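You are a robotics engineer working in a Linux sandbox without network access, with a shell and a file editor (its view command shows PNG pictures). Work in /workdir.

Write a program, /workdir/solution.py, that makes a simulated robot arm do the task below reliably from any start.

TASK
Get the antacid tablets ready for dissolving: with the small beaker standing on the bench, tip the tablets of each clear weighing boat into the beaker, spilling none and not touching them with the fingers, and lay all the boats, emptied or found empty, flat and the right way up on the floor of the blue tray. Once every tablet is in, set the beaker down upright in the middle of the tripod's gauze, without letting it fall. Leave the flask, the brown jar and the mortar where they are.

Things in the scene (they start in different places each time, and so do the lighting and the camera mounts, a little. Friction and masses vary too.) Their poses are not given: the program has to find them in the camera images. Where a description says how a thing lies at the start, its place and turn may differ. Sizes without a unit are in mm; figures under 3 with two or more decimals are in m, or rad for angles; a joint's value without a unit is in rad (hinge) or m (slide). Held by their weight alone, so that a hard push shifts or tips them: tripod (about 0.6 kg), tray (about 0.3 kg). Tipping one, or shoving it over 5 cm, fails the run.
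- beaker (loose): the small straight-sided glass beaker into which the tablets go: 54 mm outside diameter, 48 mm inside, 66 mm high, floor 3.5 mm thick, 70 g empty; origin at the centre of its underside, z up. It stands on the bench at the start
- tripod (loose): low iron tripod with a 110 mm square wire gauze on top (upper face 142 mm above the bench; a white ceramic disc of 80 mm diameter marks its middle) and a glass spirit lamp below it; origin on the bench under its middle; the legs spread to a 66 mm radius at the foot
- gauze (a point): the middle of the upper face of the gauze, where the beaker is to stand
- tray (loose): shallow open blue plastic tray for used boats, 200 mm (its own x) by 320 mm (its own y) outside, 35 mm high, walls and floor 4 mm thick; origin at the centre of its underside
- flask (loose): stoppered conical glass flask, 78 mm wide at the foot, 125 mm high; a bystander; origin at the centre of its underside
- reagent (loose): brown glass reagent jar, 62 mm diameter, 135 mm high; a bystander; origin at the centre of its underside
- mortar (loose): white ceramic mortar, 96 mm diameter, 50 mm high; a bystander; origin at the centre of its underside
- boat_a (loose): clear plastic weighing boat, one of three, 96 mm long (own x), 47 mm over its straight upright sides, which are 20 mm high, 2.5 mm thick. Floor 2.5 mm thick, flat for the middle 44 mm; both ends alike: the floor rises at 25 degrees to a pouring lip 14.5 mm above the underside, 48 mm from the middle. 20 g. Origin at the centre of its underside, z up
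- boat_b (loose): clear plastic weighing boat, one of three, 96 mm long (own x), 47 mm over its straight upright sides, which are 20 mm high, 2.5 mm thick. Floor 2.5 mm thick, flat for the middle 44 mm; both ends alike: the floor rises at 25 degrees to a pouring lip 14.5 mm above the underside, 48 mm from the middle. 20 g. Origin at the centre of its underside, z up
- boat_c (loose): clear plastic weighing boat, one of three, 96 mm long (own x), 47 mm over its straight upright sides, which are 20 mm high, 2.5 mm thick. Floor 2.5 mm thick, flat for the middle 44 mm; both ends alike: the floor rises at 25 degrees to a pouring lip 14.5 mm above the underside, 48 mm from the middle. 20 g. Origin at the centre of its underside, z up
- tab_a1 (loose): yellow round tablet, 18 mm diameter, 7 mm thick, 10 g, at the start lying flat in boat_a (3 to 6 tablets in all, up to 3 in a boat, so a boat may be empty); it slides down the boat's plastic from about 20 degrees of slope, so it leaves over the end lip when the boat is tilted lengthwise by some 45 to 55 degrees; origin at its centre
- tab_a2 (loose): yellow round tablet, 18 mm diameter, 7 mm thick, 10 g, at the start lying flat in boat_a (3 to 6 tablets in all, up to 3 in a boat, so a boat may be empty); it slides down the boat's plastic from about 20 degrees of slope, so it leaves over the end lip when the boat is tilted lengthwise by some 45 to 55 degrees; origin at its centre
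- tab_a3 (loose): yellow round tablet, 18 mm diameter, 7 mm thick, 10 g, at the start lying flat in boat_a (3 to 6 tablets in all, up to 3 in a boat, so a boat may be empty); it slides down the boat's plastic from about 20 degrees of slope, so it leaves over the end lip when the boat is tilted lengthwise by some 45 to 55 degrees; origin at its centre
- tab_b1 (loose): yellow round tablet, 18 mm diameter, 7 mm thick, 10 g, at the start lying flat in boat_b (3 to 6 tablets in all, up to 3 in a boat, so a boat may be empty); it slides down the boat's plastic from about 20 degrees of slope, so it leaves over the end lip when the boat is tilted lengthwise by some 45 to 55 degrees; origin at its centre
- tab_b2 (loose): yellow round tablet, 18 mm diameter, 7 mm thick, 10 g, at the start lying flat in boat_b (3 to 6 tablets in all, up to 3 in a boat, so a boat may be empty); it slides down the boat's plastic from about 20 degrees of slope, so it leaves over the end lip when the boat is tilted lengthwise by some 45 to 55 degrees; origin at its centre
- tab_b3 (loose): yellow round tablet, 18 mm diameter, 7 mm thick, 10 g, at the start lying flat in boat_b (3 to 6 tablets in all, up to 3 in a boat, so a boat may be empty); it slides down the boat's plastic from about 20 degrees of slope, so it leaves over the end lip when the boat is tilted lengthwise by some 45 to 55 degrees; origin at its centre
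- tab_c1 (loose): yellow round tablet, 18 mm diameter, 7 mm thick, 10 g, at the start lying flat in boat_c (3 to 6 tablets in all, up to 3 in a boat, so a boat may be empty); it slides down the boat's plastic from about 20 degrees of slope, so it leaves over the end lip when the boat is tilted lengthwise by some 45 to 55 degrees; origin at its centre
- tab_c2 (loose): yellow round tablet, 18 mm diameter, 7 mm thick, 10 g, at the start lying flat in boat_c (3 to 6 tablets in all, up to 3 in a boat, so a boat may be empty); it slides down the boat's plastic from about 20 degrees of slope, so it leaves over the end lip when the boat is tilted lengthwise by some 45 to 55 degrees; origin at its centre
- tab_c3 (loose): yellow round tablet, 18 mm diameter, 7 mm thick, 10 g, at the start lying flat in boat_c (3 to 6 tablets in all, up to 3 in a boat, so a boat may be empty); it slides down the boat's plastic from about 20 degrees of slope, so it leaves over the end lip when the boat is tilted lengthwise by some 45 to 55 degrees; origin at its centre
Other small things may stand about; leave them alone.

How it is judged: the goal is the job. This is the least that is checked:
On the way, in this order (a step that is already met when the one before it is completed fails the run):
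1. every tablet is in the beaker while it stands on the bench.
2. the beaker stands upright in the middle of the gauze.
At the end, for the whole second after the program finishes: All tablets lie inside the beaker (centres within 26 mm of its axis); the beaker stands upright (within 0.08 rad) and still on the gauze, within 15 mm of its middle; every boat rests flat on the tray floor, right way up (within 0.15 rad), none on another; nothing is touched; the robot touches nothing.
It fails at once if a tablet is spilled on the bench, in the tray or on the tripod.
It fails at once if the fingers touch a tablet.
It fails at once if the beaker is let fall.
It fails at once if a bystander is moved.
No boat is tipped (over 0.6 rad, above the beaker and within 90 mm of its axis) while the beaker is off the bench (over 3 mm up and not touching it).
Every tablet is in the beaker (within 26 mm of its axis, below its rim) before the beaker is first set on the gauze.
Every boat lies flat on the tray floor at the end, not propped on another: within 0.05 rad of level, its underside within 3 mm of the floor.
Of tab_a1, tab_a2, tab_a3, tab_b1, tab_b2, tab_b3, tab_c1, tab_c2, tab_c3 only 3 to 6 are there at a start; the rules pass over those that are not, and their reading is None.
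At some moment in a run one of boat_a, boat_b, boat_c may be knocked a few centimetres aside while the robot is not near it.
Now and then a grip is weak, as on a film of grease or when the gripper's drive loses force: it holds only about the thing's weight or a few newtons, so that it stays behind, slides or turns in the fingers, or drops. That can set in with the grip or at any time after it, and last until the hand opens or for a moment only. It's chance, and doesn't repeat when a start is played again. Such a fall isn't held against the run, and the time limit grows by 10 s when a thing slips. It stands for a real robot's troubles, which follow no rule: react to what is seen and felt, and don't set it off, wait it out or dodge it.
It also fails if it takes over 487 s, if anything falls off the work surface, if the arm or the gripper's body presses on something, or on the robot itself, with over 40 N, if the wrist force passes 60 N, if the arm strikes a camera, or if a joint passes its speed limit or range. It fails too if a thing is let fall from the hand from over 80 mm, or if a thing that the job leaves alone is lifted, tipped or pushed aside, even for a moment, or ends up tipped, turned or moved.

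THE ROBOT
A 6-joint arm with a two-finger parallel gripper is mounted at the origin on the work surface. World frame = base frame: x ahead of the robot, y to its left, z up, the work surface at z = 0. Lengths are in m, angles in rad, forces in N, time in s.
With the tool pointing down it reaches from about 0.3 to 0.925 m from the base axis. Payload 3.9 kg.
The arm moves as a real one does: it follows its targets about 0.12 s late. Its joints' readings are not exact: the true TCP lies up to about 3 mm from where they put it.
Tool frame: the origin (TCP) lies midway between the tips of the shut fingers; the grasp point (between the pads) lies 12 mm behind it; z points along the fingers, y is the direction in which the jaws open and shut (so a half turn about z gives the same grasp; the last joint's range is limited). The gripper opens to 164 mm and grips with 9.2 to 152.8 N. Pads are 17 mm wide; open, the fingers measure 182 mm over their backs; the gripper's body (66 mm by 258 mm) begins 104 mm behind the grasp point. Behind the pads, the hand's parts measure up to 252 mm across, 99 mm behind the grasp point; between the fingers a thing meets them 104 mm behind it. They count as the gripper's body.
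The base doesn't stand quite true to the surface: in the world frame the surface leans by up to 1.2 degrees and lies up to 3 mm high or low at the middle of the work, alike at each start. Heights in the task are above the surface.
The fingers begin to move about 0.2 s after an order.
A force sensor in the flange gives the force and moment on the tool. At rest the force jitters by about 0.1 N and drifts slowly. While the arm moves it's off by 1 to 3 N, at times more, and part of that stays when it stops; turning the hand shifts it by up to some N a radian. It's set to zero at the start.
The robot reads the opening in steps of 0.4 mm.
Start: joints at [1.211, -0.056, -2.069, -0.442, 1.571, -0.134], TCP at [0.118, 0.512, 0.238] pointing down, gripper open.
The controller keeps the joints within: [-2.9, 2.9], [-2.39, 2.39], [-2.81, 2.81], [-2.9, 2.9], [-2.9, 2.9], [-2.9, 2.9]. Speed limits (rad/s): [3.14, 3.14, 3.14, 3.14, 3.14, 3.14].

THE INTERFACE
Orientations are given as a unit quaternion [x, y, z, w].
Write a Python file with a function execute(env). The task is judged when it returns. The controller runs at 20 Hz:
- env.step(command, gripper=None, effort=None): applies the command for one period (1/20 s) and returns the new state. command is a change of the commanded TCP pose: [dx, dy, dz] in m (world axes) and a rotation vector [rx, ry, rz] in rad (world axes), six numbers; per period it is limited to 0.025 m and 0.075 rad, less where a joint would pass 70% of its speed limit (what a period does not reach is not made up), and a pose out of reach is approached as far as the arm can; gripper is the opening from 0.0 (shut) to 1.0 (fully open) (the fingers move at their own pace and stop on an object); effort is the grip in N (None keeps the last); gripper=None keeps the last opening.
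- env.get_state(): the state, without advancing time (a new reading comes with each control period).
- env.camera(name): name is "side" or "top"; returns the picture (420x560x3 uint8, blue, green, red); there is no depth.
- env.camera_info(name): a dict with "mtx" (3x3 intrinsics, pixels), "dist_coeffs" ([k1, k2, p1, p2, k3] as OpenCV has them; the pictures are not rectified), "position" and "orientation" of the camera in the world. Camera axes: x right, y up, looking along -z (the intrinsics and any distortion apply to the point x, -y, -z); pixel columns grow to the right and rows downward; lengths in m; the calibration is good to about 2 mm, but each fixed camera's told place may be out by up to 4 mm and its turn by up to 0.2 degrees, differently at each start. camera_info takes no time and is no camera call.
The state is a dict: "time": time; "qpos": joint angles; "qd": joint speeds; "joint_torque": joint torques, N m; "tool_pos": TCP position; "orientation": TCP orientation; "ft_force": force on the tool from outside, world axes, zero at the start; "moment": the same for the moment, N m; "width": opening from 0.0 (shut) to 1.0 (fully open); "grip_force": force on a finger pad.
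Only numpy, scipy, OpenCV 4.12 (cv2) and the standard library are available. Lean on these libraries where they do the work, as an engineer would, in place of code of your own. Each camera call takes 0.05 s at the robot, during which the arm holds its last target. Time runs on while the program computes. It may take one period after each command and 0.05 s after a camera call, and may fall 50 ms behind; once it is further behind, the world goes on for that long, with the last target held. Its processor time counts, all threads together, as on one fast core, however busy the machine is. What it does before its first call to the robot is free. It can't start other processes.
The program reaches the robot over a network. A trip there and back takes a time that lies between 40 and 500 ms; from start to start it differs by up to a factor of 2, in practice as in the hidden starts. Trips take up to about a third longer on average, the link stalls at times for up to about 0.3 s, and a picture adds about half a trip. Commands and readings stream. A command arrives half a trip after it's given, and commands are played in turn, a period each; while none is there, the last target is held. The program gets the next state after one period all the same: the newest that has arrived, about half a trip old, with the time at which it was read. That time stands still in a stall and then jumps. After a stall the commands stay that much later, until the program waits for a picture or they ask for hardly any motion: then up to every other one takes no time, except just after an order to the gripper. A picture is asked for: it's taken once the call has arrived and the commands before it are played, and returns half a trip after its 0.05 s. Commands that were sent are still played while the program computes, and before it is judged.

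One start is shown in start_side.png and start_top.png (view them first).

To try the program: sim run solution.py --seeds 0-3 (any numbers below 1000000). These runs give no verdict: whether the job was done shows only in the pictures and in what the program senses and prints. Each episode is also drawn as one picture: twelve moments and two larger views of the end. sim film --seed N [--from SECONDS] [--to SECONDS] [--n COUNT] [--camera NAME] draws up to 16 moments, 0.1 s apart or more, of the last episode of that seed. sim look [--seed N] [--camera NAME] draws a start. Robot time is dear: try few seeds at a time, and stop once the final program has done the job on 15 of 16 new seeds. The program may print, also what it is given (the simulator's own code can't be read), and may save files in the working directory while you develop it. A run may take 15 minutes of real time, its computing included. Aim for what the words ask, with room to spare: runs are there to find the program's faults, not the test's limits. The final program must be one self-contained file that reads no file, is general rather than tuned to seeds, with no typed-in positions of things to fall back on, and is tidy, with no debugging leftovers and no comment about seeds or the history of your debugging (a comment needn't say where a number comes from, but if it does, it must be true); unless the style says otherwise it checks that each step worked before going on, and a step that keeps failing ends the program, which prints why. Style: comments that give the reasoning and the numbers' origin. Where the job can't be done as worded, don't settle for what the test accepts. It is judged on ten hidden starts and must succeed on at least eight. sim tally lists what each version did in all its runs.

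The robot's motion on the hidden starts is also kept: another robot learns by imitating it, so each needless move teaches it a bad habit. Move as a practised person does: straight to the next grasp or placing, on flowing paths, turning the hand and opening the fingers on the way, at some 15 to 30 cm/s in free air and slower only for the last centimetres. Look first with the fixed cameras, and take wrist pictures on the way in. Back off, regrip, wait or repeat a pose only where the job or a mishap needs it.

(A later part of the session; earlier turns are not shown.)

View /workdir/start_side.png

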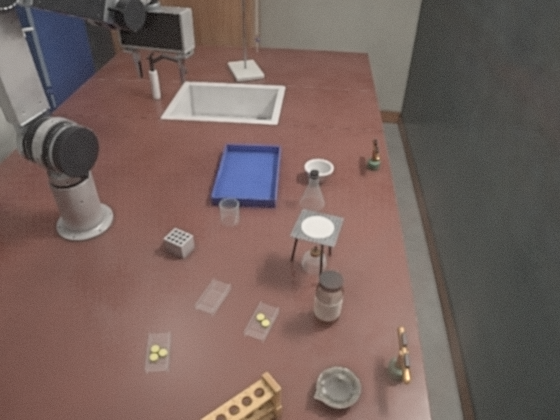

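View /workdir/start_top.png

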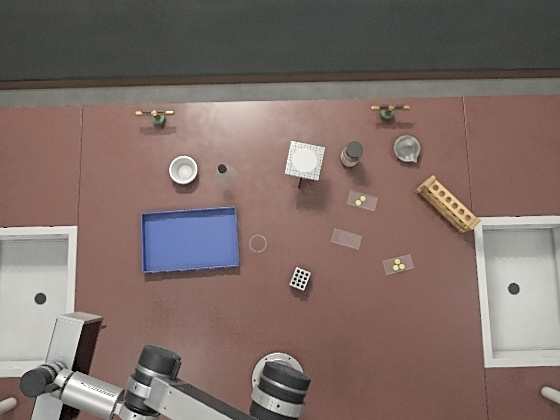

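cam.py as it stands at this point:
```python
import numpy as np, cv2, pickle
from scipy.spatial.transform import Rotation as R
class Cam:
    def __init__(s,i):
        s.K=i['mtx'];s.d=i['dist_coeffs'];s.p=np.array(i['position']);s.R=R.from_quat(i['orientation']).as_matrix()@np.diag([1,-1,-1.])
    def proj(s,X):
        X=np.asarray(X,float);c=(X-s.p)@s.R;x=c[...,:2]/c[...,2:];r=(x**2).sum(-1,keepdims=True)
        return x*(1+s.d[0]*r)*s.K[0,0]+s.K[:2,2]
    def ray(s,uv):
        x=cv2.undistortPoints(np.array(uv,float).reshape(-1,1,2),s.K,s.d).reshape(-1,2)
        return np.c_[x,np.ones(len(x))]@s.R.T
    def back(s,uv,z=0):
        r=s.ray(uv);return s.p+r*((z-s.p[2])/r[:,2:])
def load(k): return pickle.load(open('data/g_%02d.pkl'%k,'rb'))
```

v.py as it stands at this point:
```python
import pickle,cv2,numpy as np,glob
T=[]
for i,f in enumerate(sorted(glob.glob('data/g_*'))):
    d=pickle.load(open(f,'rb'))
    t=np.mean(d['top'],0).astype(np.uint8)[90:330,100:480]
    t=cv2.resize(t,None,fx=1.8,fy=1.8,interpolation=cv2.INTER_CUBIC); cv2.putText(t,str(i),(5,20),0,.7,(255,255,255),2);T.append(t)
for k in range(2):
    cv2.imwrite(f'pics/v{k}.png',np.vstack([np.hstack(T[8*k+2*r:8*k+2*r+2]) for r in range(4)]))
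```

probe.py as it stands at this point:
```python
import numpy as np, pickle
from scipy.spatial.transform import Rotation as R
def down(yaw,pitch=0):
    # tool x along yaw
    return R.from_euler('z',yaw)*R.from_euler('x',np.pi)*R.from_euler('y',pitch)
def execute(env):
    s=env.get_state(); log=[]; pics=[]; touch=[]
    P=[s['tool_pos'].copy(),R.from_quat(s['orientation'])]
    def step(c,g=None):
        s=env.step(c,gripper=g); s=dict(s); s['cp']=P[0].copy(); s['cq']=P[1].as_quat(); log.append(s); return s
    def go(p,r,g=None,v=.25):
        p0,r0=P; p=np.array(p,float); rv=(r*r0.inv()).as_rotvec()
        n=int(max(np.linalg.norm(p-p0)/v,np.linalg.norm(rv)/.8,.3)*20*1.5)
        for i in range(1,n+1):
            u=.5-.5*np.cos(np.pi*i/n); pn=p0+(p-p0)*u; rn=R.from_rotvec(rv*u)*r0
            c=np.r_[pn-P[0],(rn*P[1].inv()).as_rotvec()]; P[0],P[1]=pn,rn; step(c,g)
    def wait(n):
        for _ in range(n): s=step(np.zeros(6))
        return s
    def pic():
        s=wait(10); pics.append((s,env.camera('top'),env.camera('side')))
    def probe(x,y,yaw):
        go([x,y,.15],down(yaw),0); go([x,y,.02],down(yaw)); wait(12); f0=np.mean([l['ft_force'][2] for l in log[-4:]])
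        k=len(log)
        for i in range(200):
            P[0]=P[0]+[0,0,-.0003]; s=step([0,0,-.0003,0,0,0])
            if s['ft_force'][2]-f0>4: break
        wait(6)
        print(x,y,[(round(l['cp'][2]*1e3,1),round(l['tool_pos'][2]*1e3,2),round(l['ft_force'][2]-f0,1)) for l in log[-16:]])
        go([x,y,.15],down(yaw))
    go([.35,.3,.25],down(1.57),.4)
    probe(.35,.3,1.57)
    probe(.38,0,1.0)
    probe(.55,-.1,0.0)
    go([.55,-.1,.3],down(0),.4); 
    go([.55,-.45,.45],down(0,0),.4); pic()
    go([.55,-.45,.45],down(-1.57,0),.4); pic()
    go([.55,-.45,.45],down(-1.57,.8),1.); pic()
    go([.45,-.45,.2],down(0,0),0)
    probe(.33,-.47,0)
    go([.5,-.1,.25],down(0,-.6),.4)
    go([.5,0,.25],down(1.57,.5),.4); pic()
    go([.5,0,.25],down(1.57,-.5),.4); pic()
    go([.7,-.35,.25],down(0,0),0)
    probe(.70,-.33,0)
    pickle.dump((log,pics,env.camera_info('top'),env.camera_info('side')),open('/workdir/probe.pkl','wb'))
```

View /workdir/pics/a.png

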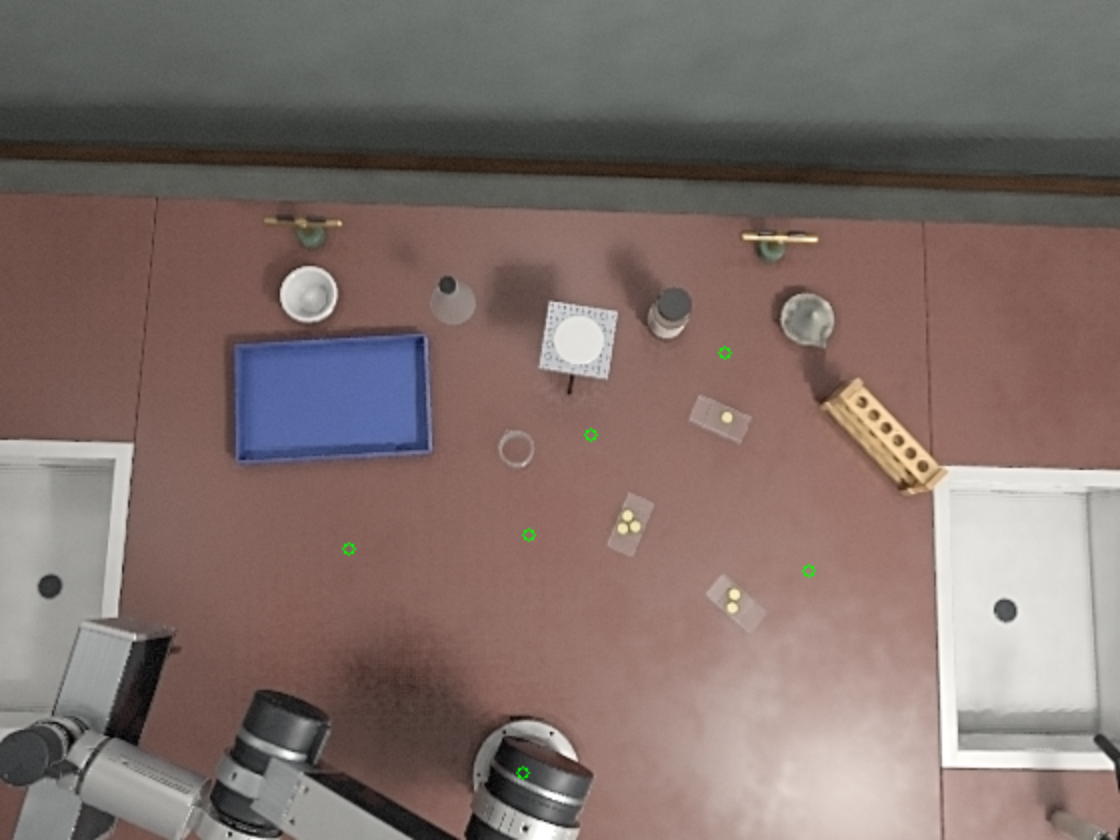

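```bash
cd /workdir; sed -i 's/go(\[.7,-.35,.25\],down(0,0),0)/go([.68,-.38,.25],down(1.4,0),0)/; s/probe(.70,-.33,0)/probe(.68,-.38,1.4)/' probe.py; sim run probe.py --seeds 8; ls pics
```

```text
seed 8: stopped at 8.76 s: the force at the wrist passed 60 N (8.76 s)
  peaks (forces smoothed over 0.04 s; joint_speed as a share of its limit): {'wrist_N': 60.39, 'joint_speed': 0.38}
seed 8 drawn, picture: /workdir/pics/film_19_8.png
1 run
a.png
film_19_8.png
look_1.png
look_2.png
look_3.png
look_4.png
v0.png
v1.png
```

View /workdir/pics/film_19_8.png

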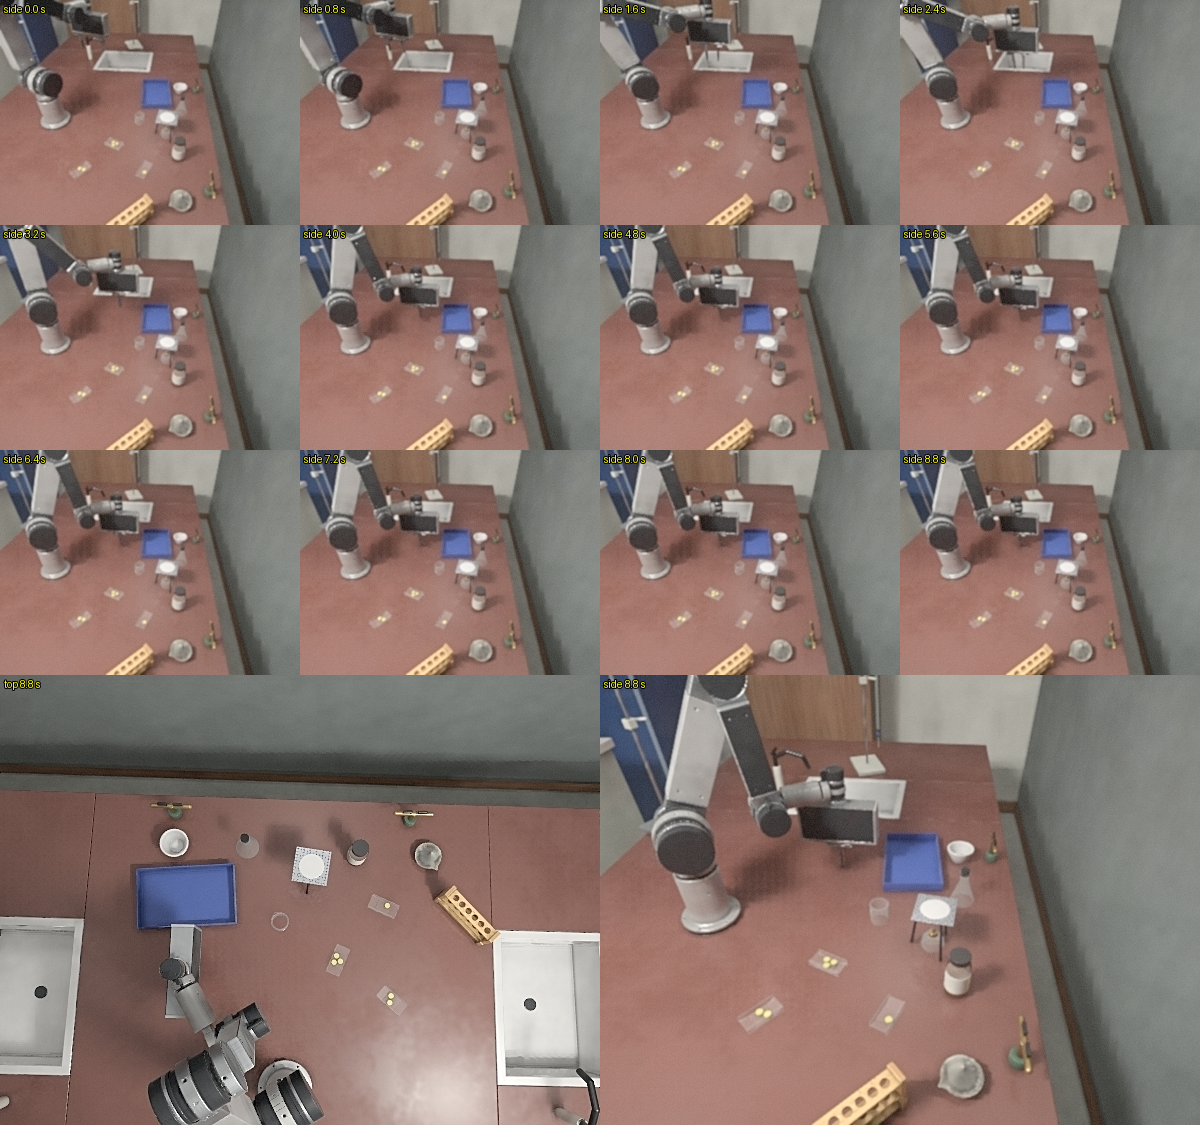

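```bash
cd /workdir; python3 - <<'E'
s=open('probe.py').read()
a=s.index("    def probe");b=s.index("    go([.35,.3,.25]")
s=s[:a]+'''    def probe(x,y,yaw,z0=.011):
        go([x,y,.15],down(yaw),0); go([x,y,z0],down(yaw)); wait(14); f0=np.mean([l['ft_force'][2] for l in log[-4:]])
        for i in range(300):
            P[0]=P[0]+[0,0,-.00008]; s=step([0,0,-.00008,0,0,0])
            if s['ft_force'][2]-f0>2: break
        k=len(log)
        P[0]=P[0]+[0,0,.003]; step([0,0,.003,0,0,0]); wait(10)
        print(x,y,[(round(float(l['cp'][2]*1e3),1),round(float(l['tool_pos'][2]*1e3),2),round(float(l['ft_force'][2]-f0),1)) for l in log[k-4:]])
        go([x,y,.15],down(yaw))
        pickle.dump((log,pics,env.camera_info('top'),env.camera_info('side')),open('/workdir/probe.pkl','wb'))
'''+s[b:]
s=s.replace("probe(.35,.3,1.57)","probe(.35,.3,1.57,.004)")
open('probe.py','w').write(s)
E
sim run probe.py --seeds 8
```

```text
seed 8: ran (96.72 s, 0.1 s of it while the program computed)
  peaks (forces smoothed over 0.04 s; joint_speed as a share of its limit): {'wrist_N': 29.0, 'joint_speed': 0.55}
  printed:
    0.35 0.3 [(-6.9, -5.55, 1.4), (-7.0, -5.63, 1.5), (-7.0, -5.75, 1.3), (-7.1, -5.77, 3.1), (-4.1, -5.81, 5.8), (-4.1, -5.86, 9.4), (-4.1, -5.86, 11.6), (-4.1, -5.86, 14.0), (-4.1, -5.89, 16.3), (-4.1, -5.89, 19.1), (-4.1, -5.91, 21.9), (-4.1, -5.9, 24.1), (-4.1, -5.93, 25.4), (-4.1, -5.67, 1.7), (-4.1, -5.18, 0.9)]
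    0.38 0 [(-5.7, -4.43, 0.4), (-5.8, -4.48, 0.6), (-5.9, -4.56, 0.6), (-6.0, -4.62, 3.2), (-3.0, -4.65, 6.4), (-3.0, -4.65, 9.2), (-3.0, -4.67, 12.6), (-3.0, -4.69, 14.8), (-3.0, -4.72, 17.7), (-3.0, -4.69, 20.4), (-3.0, -4.74, 23.7), (-3.0, -4.74, 26.0), (-3.0, -4.73, 23.6), (-3.0, -4.47, -0.0), (-3.0, -4.05, 0.2)]
    0.55 -0.1 [(-2.4, -1.03, 0.4), (-2.4, -1.13, 0.4), (-2.5, -1.19, 1.6), (-2.6, -1.23, 3.5), (0.4, -1.24, 6.1), (0.4, -1.23, 8.7), (0.4, -1.27, 11.4), (0.4, -1.27, 13.5), (0.4, -1.26, 15.3), (0.4, -1.31, 17.7), (0.4, -1.33, 20.4), (0.4, -1.32, 21.4), (0.4, -1.32, 21.4), (0.4, -1.32, 21.4), (0.4, -0.74, -0.1)]
    0.33 -0.47 [(-6.3, -5.01, -0.4), (-6.4, -5.07, -0.1), (-6.4, -5.18, 1.0), (-6.5, -5.17, 3.8), (-3.5, -5.22, 5.8), (-3.5, -5.2, 8.8), (-3.5, -5.23, 10.9), (-3.5, -5.22, 12.7), (-3.5, -5.26, 15.0), (-3.5, -5.26, 16.9), (-3.5, -5.26, 18.7), (-3.5, -5.28, 20.9), (-3.5, -5.22, 6.7), (-3.5, -4.91, -0.6), (-3.5, -4.5, 0.2)]
    0.68 -0.38 [(0.8, 2.1, 0.5), (0.7, 1.94, 0.5), (0.6, 1.91, 0.1), (0.5, 1.89, 2.2), (3.5, 1.83, 3.5), (3.5, 1.85, 4.8), (3.5, 1.83, 6.5), (3.5, 1.79, 7.7), (3.5, 1.79, 9.0), (3.5, 1.8, 10.3), (3.5, 1.78, 11.2), (3.5, 1.77, 12.5), (3.5, 1.75, 12.9), (3.5, 1.99, 0.0), (3.5, 2.26, 0.1)]
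seed 8 drawn, picture: /workdir/pics/film_20_8.png
1 run
```

```bash
cd /workdir; cat > kin.py <<'E'
from cam import *
from scipy.optimize import least_squares
log,pics,ti,si=pickle.load(open('probe.pkl','rb'))
A=np.array([[.35,.3,-5.72],[.38,0,-4.57],[.55,-.1,-1.17],[.33,-.47,-5.14],[.68,-.38,1.9]])
c=np.linalg.lstsq(np.c_[np.ones(5),A[:,:2]],A[:,2],rcond=None)[0];print(c,np.c_[np.ones(5),A[:,:2]]@c-A[:,2])
L=log[::3];Q=np.array([l['qpos'] for l in L]);P=np.array([l['tool_pos'] for l in L]);O=R.from_quat([l['orientation'] for l in L])
print(Q.min(0),Q.max(0))
def rot(a,q): return R.from_rotvec(np.outer(q,a))
import itertools
X,Y,Z=np.eye(3)
best=[]
for s2,s5,s6 in itertools.product([1,-1],repeat=3):
  for ax5 in (X,Z):
    for ax6 in (X,Z,Y):
      for off in (0,np.pi/2):
        r=rot(Z,Q[:,0])*rot(Y,s2*(Q[:,1]-Q[:,2]+Q[:,3])+off)*rot(ax5,s5*Q[:,4])*rot(ax6,s6*Q[:,5])
        e=r.inv()*O; best.append(((e*e.mean().inv()).magnitude().max(),s2,s5,s6,ax5,ax6,off,e.mean().as_matrix().round(2)))
best.sort(key=lambda b:b[0])
for b in best[:3]:print(b)
_,s2,s5,s6,ax5,ax6,off,_=best[0]
R1=rot(Z,Q[:,0]);R2=R1*rot(Y,s2*Q[:,1]);R3=R1*rot(Y,s2*(Q[:,1]-Q[:,2]));R4=R1*rot(Y,s2*(Q[:,1]-Q[:,2]+Q[:,3])+off);R5=R4*rot(ax5,s5*Q[:,4])
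M=np.concatenate([np.tile(np.eye(3)[:,2:],(len(Q),1,1)),R1.as_matrix()[:,:,:2]]+[r.as_matrix()[:,:,[0,2]] for r in (R2,R3,R4)]+[O.as_matrix()],2).reshape(-1,14-2+0) if 0 else np.concatenate([np.tile(np.eye(3)[:,2:],(len(Q),1,1)),R1.as_matrix()[:,:,:2]]+[r.as_matrix()[:,:,[0,2]] for r in (R2,R3,R4)]+[O.as_matrix()],2)
M=M.reshape(-1,M.shape[2]);x=np.linalg.lstsq(M,P.ravel(),rcond=None)[0];print(x.round(4),np.abs(M@x-P.ravel()).max())
e=np.array([l['tool_pos']-l['cp'] for l in log]);v=np.array([np.abs(l['qd']).max() for l in log])
for p in pics: print(p[0]['tool_pos']-p[0]['cp'],(R.from_quat(p[0]['orientation'])*R.from_quat(p[0]['cq']).inv()).as_rotvec())
print(e[:12]*1e3,[l['time'] for l in log[:20]],[round(l['width'],3) for l in log[:60]])
cv2.imwrite('pics/a.png',np.vstack([np.hstack(p[1:]) for p in pics]))
E
python3 kin.py
```

View /workdir/pics/a.png

```text
[-12.39122711  20.276591    -1.26575712] [ 0.04585261 -0.11612252  0.05747366  0.03495377 -0.02215752]
[-1.08120537 -0.3129221  -2.78674121 -1.67068621  0.89569105 -2.04069527] [ 1.21079977  0.81352027 -1.00402228  0.44689557  2.02527287  0.89763669]
(np.float64(8.671119018262737e-16), 1, 1, -1, array([0., 0., 1.]), array([0., 1., 0.]), 0, array([[-0., -1.,  0.],
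       [ 0.,  0., -1.],
       [ 1., -0.,  0.]]))
(np.float64(9.617214631409098e-16), 1, -1, -1, array([1., 0., 0.]), array([0., 1., 0.]), 1.5707963267948966, array([[-1., -0.,  0.],
       [-0.,  0., -1.],
       [ 0., -1.,  0.]]))
(np.float64(0.9176347332461602), 1, 1, 1, array([0., 0., 1.]), array([0., 0., 1.]), 1.5707963267948966, array([[-0.02, -1.  , -0.02],
       [ 1.  , -0.02,  0.  ],
       [-0.  , -0.02,  1.  ]]))
[ 0.2735  0.      0.0702  0.      0.423  -0.      0.3556  0.      0.2226
  0.     -0.      0.3053] 1.2212453270876722e-15
[-9.06400785e-05  5.11499001e-04  3.23419757e-04] [-0.00038375 -0.00102841 -0.00032694]
[0.00017381 0.0003957  0.00050707] [-0.00094041 -0.00010774  0.0011618 ]
[0.00036206 0.00062232 0.00114146] [ 0.00098473 -0.00126345 -0.00028485]
[0.00015982 0.00052048 0.00062414] [ 0.00039181 -0.00010492 -0.00048753]
[-1.32943456e-05  4.85473415e-04  4.40892221e-04] [ 0.00337877 -0.00046694  0.00014261]
[[-4.18991906e-01  3.80538754e-01 -2.16212699e-02]
 [-1.67294878e+00  1.51941323e+00 -8.63292980e-02]
 [-3.75283583e+00  3.40841780e+00 -1.93657861e-01]
 [-6.61103726e+00  6.03008840e+00 -3.46038623e-01]
 [-1.03297124e+01  9.41300036e+00 -4.70642219e-01]
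 [-1.47510719e+01  1.34434992e+01 -7.21607904e-01]
 [-1.99150691e+01  1.81564583e+01 -9.59431283e-01]
 [-2.57903206e+01  2.34599417e+01 -1.29104656e+00]
 [-3.22864060e+01  2.93965695e+01 -1.57437816e+00]
 [-3.92622282e+01  3.58541084e+01 -1.68263112e+00]
 [-4.61416294e+01  4.24291750e+01 -1.70043432e+00]
 [-5.24621657e+01  4.83627620e+01 -1.92489817e+00]] [0.0, 0.0, 0.0, 0.0083, 0.0667, 0.1167, 0.1583, 0.2167, 0.2667, 0.3167, 0.3667, 0.425, 0.475, 0.5167, 0.575, 0.6167, 0.675, 0.7167, 0.775, 0.8167] [1.0, 1.0, 1.0, 1.0, 1.0, 1.0, 1.0, 1.0, 1.0, 1.0, 1.0, 0.993, 0.962, 0.929, 0.88, 0.842, 0.788, 0.751, 0.699, 0.662, 0.615, 0.57, 0.526, 0.472, 0.434, 0.413, 0.404, 0.401, 0.401, 0.401, 0.399, 0.399, 0.399, 0.399, 0.399, 0.399, 0.399, 0.399, 0.399, 0.399, 0.399, 0.399, 0.399, 0.399, 0.399, 0.399, 0.399, 0.399, 0.399, 0.399, 0.399, 0.399, 0.235, 0.19, 0.143, 0.099, 0.054, 0.028, 0.007, 0.002]
```

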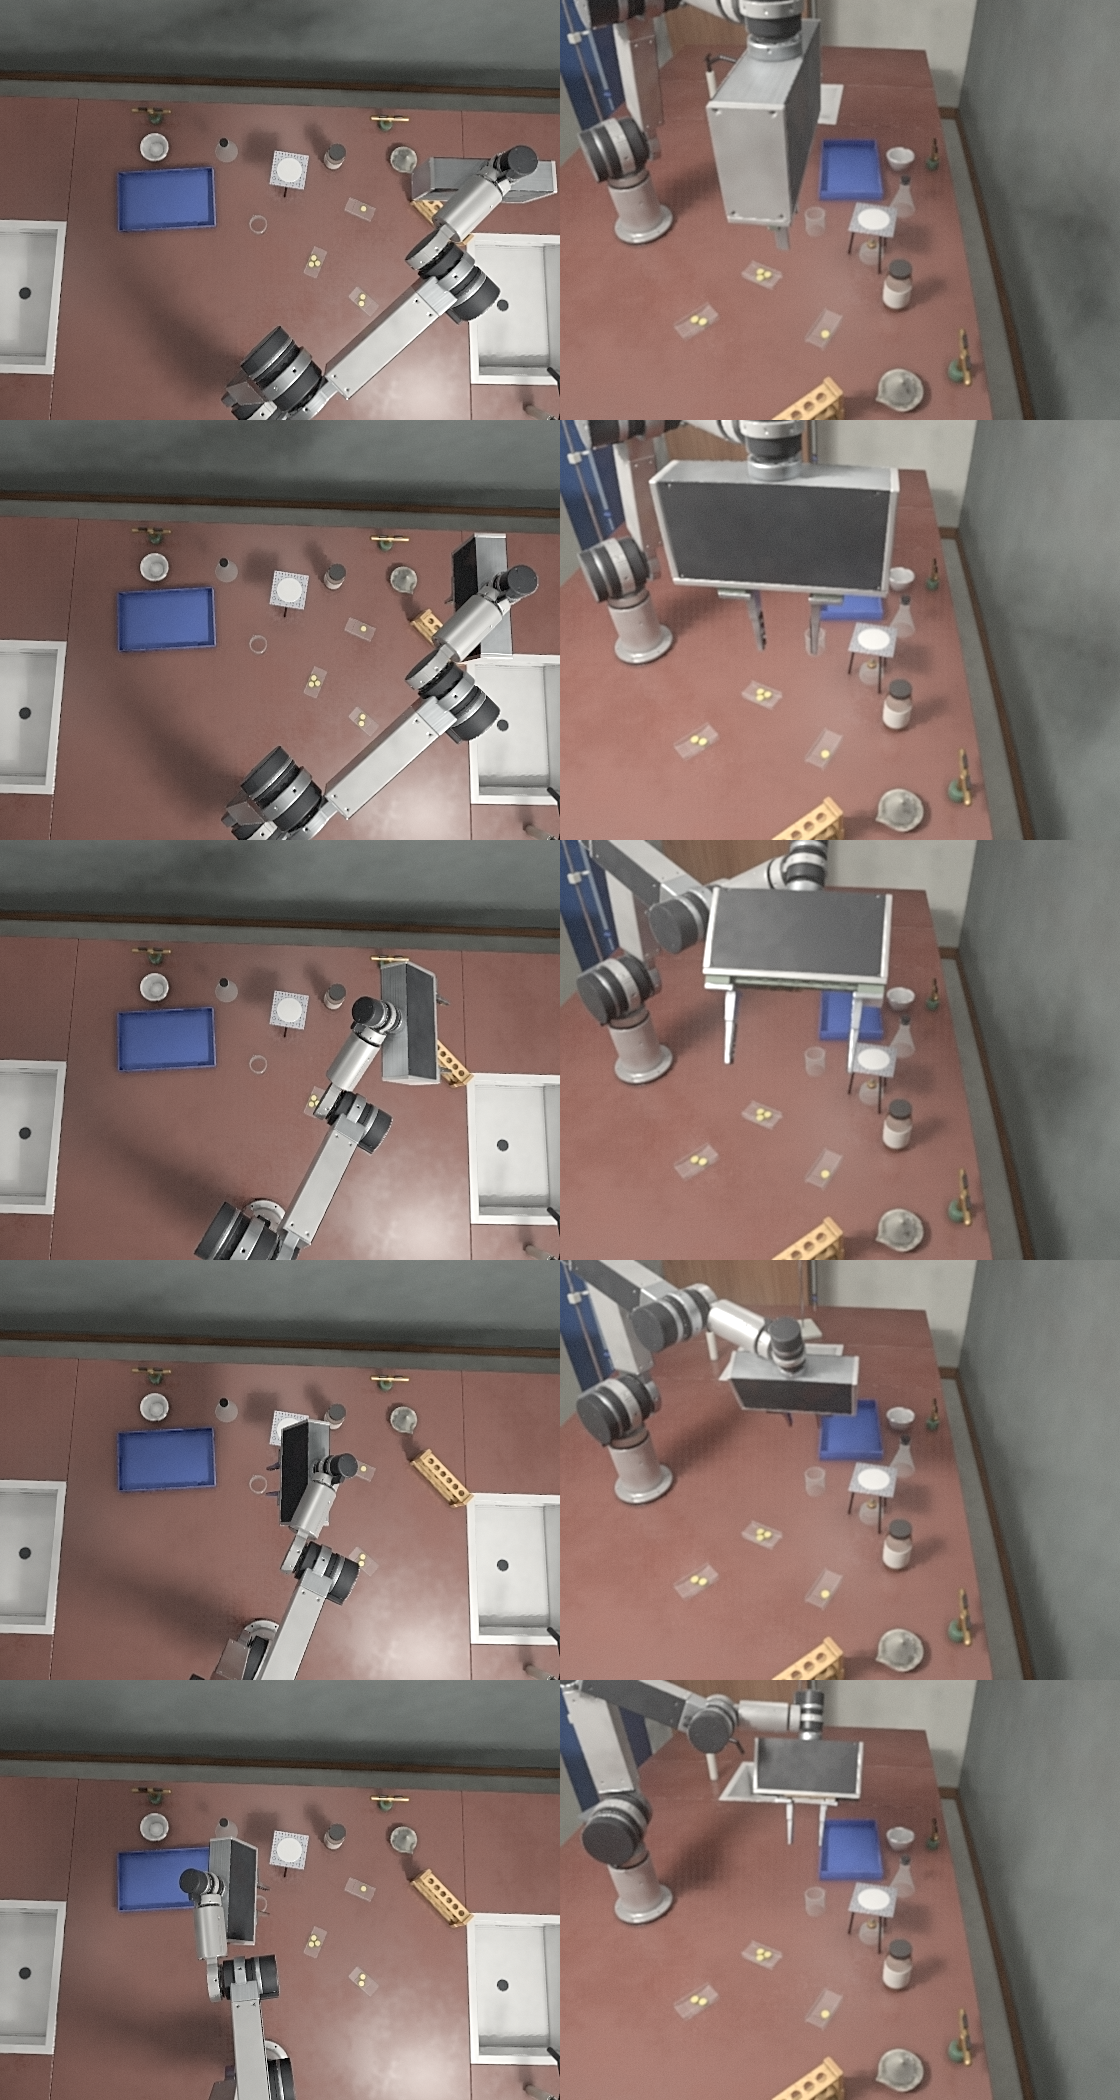

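```bash
cd /workdir; cat > v.py <<'E'
from cam import *
# beaker crops, by eye from the contact sheets
B=[(258,285),(1062-684,210),(369,709-432),(1000-684,686-432),(307,1124-864),(995-684,1090-864),(341,1545-1296),(1033-684,1540-1296),(285,242),(1009-684,268),(302,656-432),(999-684,666-432),(257,1124-864),(933-684,1101-864),(365,1570-1296),(936-684,1541-1296)]
T=[];S=[]
for k,b in enumerate(B):
    d=load(k);u=np.array(b)/1.8+[100,90];c=Cam(d['top_info']);p=c.back(u,.04)[0];print(k,p.round(3))
    T.append(cv2.resize(cv2.getRectSubPix(d['top'][0],(32,32),tuple(u.round()+.5)),None,fx=5,fy=5,interpolation=cv2.INTER_NEAREST))
    v=Cam(d['side_info']).proj(p)
    S.append(cv2.resize(cv2.getRectSubPix(d['side'][0],(40,40),tuple(v.round()+.5)),None,fx=4,fy=4,interpolation=cv2.INTER_NEAREST))
log,pics,ti,si=pickle.load(open('probe.pkl','rb'))
im=np.mean([p[2] for p in pics],0).astype(np.uint8)
x=cv2.resize(im[245:365,100:313],(1280,720),interpolation=cv2.INTER_CUBIC)
cv2.imwrite('pics/a.png',np.vstack([np.hstack(T[:8]),np.hstack(S[:8]),np.hstack(T[8:]),np.hstack(S[8:]),x]))
E
python3 v.py
```

View /workdir/pics/a.png

```text
0 [0.448 0.085 0.04 ]
1 [ 0.578 -0.124  0.04 ]
2 [ 0.462 -0.121  0.04 ]
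3 [0.482 0.004 0.04 ]
4 [0.495 0.018 0.04 ]
5 [ 0.545 -0.008  0.04 ]
6 [ 0.517 -0.068  0.04 ]
7 [ 0.523 -0.058  0.04 ]
8 [0.519 0.026 0.04 ]
9 [ 0.483 -0.028  0.04 ]
10 [0.534 0.004 0.04 ]
11 [0.536 0.004 0.04 ]
12 [0.487 0.09  0.04 ]
13 [0.534 0.119 0.04 ]
14 [ 0.445 -0.111  0.04 ]
15 [0.501 0.123 0.04 ]
```

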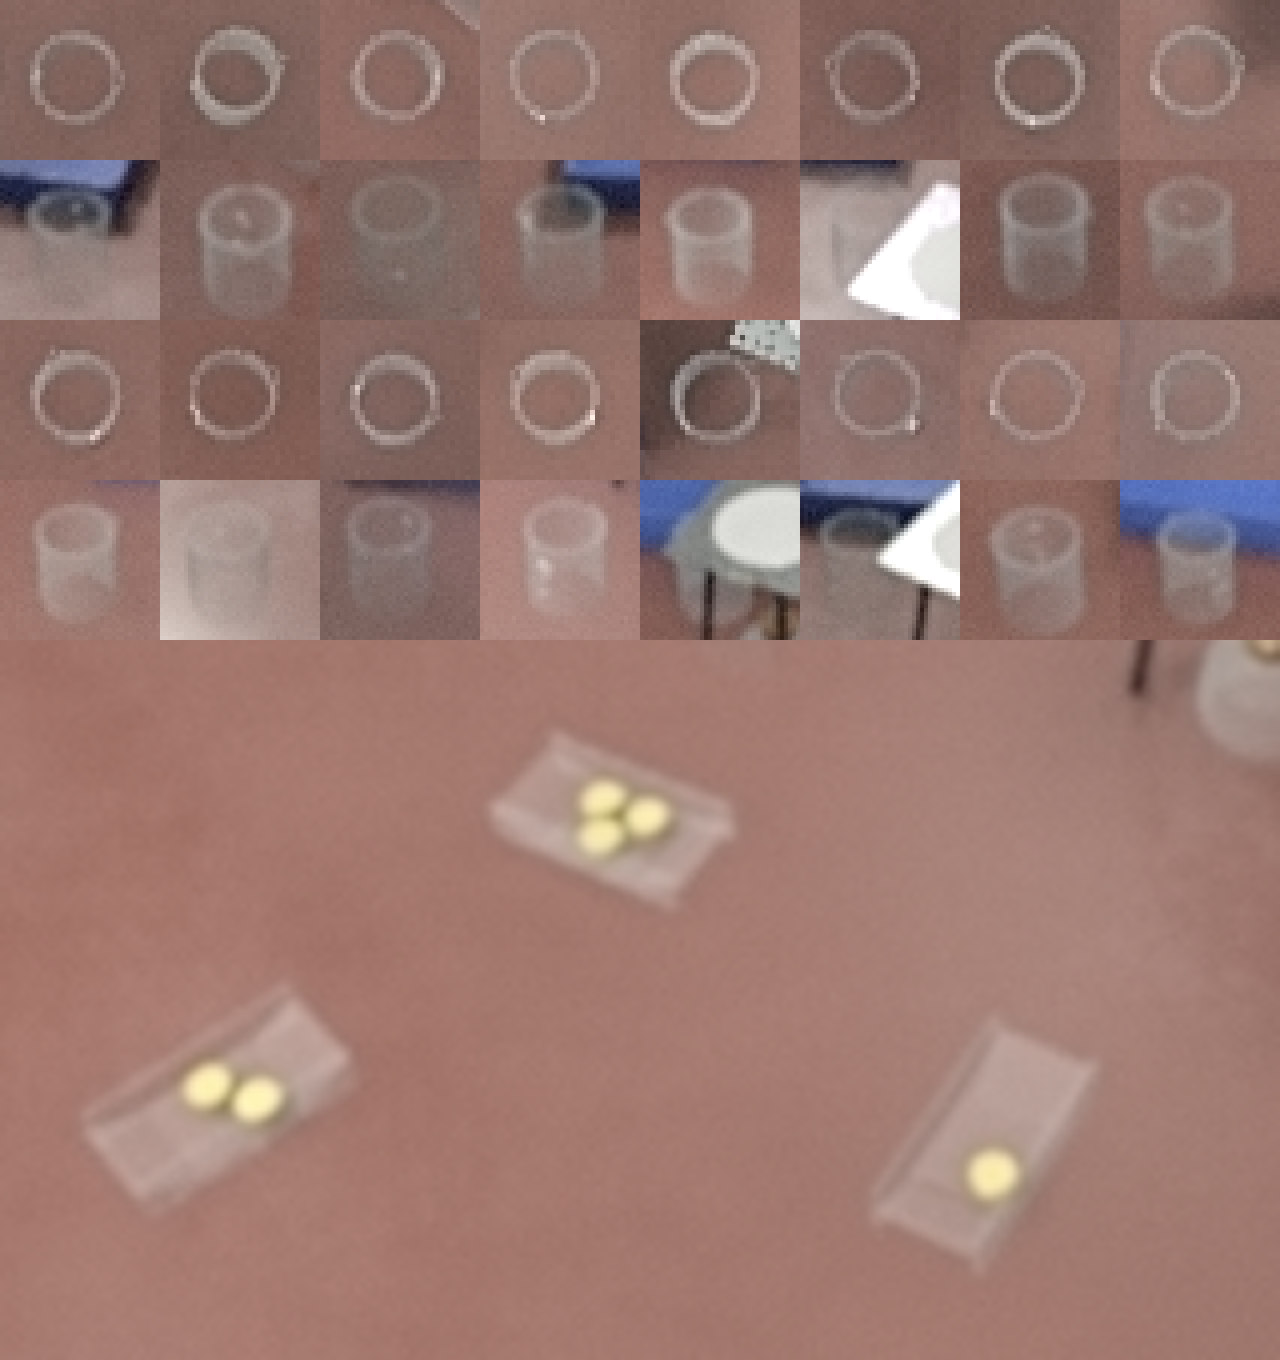

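```bash
cd /workdir; cat > v.py <<'E'
from cam import *
from scipy.optimize import least_squares
def ortho(d,cx,cy,z,half,res=.001):
    c=Cam(d['top_info']);g=np.arange(-half,half,res);X,Y=np.meshgrid(cx-g,cy-g,indexing='ij')
    uv=c.proj(np.stack([X,Y,np.full_like(X,z)],-1)).astype(np.float32)
    return cv2.remap(np.mean(d['top'],0).astype(np.float32),uv[...,0],uv[...,1],cv2.INTER_CUBIC)
D=[load(k) for k in range(16)]
rows=[]
for nm,(cx,cy,z,h) in dict(base=(0,0,.01,.11),dish=(.755,-.47,.03,.06),vial=(.32,-.07,.04,.06),tap=(.87,.36,.03,.08)).items():
    O=[ortho(d,cx,cy,z,h) for d in D]
    rows.append(np.hstack([cv2.resize(o,(160,160)) for o in O[:8]]))
    if nm=='base': rows.append(np.hstack([cv2.resize(o,(160,160)) for o in O[8:]]))
    ref=O[2];out=[]
    for o in O:
        f=lambda a:cv2.GaussianBlur(np.clip((a[...,2]-a[...,1])/(a[...,2]+a[...,1]),0,.08),(0,0),2)
        a,b=f(ref),f(o)
        if nm=='base':a=a[:90];b=b[:90]
        m=cv2.matchTemplate(b,a[14:-14,14:-14],cv2.TM_CCOEFF_NORMED);_,v,_,l=cv2.minMaxLoc(m);out.append((14-l[1],14-l[0]) if v>.6 else (99,99))
    print(nm,' '.join('%3d,%3d|'%o for o in out))
d=D[2];ct,cs=Cam(d['top_info']),Cam(d['side_info'])
cv2.imwrite('pics/a.png',np.clip(np.vstack(rows),0,255).astype(np.uint8))
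cv2.imwrite('pics/b.png',np.vstack([cv2.resize(d['top'][0][80:320,200:500],None,fx=4,fy=4,interpolation=cv2.INTER_CUBIC),cv2.resize(d['side'][0][200:420,140:440],None,fx=4,fy=4,interpolation=cv2.INTER_CUBIC)]))
E
python3 v.py
```

View /workdir/pics/a.png

View /workdir/pics/b.png

```text
base  -1,  2|  -9,  5|   0,  0|  -4, -4|  -4,  3|  -6,  1|  -7,  0|  -2, -2|  -7, -3|   1,  3|  -4,  4|  -9, -2|  -6,  4|   2,  5|  -9,  2|  -6,  2|
dish  -1,  4| -11, 10|   0,  0|  -4, -2|  -6,  7|  -7,  3|  -4,  2|  -3,  3|  -5, -1|   1,  3|  -5,  7|  -8,  3|  -8,  8|   5,  6|  -7,  7|  -7,  6|
vial   0,  2|  99, 99|   0,  0|  99, 99|  -4,  5|  -5,  1|  -5,  0|  99, 99|  99, 99|   2,  2|  -3,  4|  -8,  0|  99, 99|  99, 99|  -6,  3|  -5,  4|
tap  99, 99| -14,  8|   0,  0|  99, 99|  99, 99|  99, 99|  99, 99|  -3,  0|  99, 99|  99, 99|  -9,  0|  99, 99|  99, 99|   0,  5|  99, 99|  99, 99|
/workdir/v.py:15: RuntimeWarning: invalid value encountered in divide
  f=lambda a:cv2.GaussianBlur(np.clip((a[...,2]-a[...,1])/(a[...,2]+a[...,1]),0,.08),(0,0),2)
```

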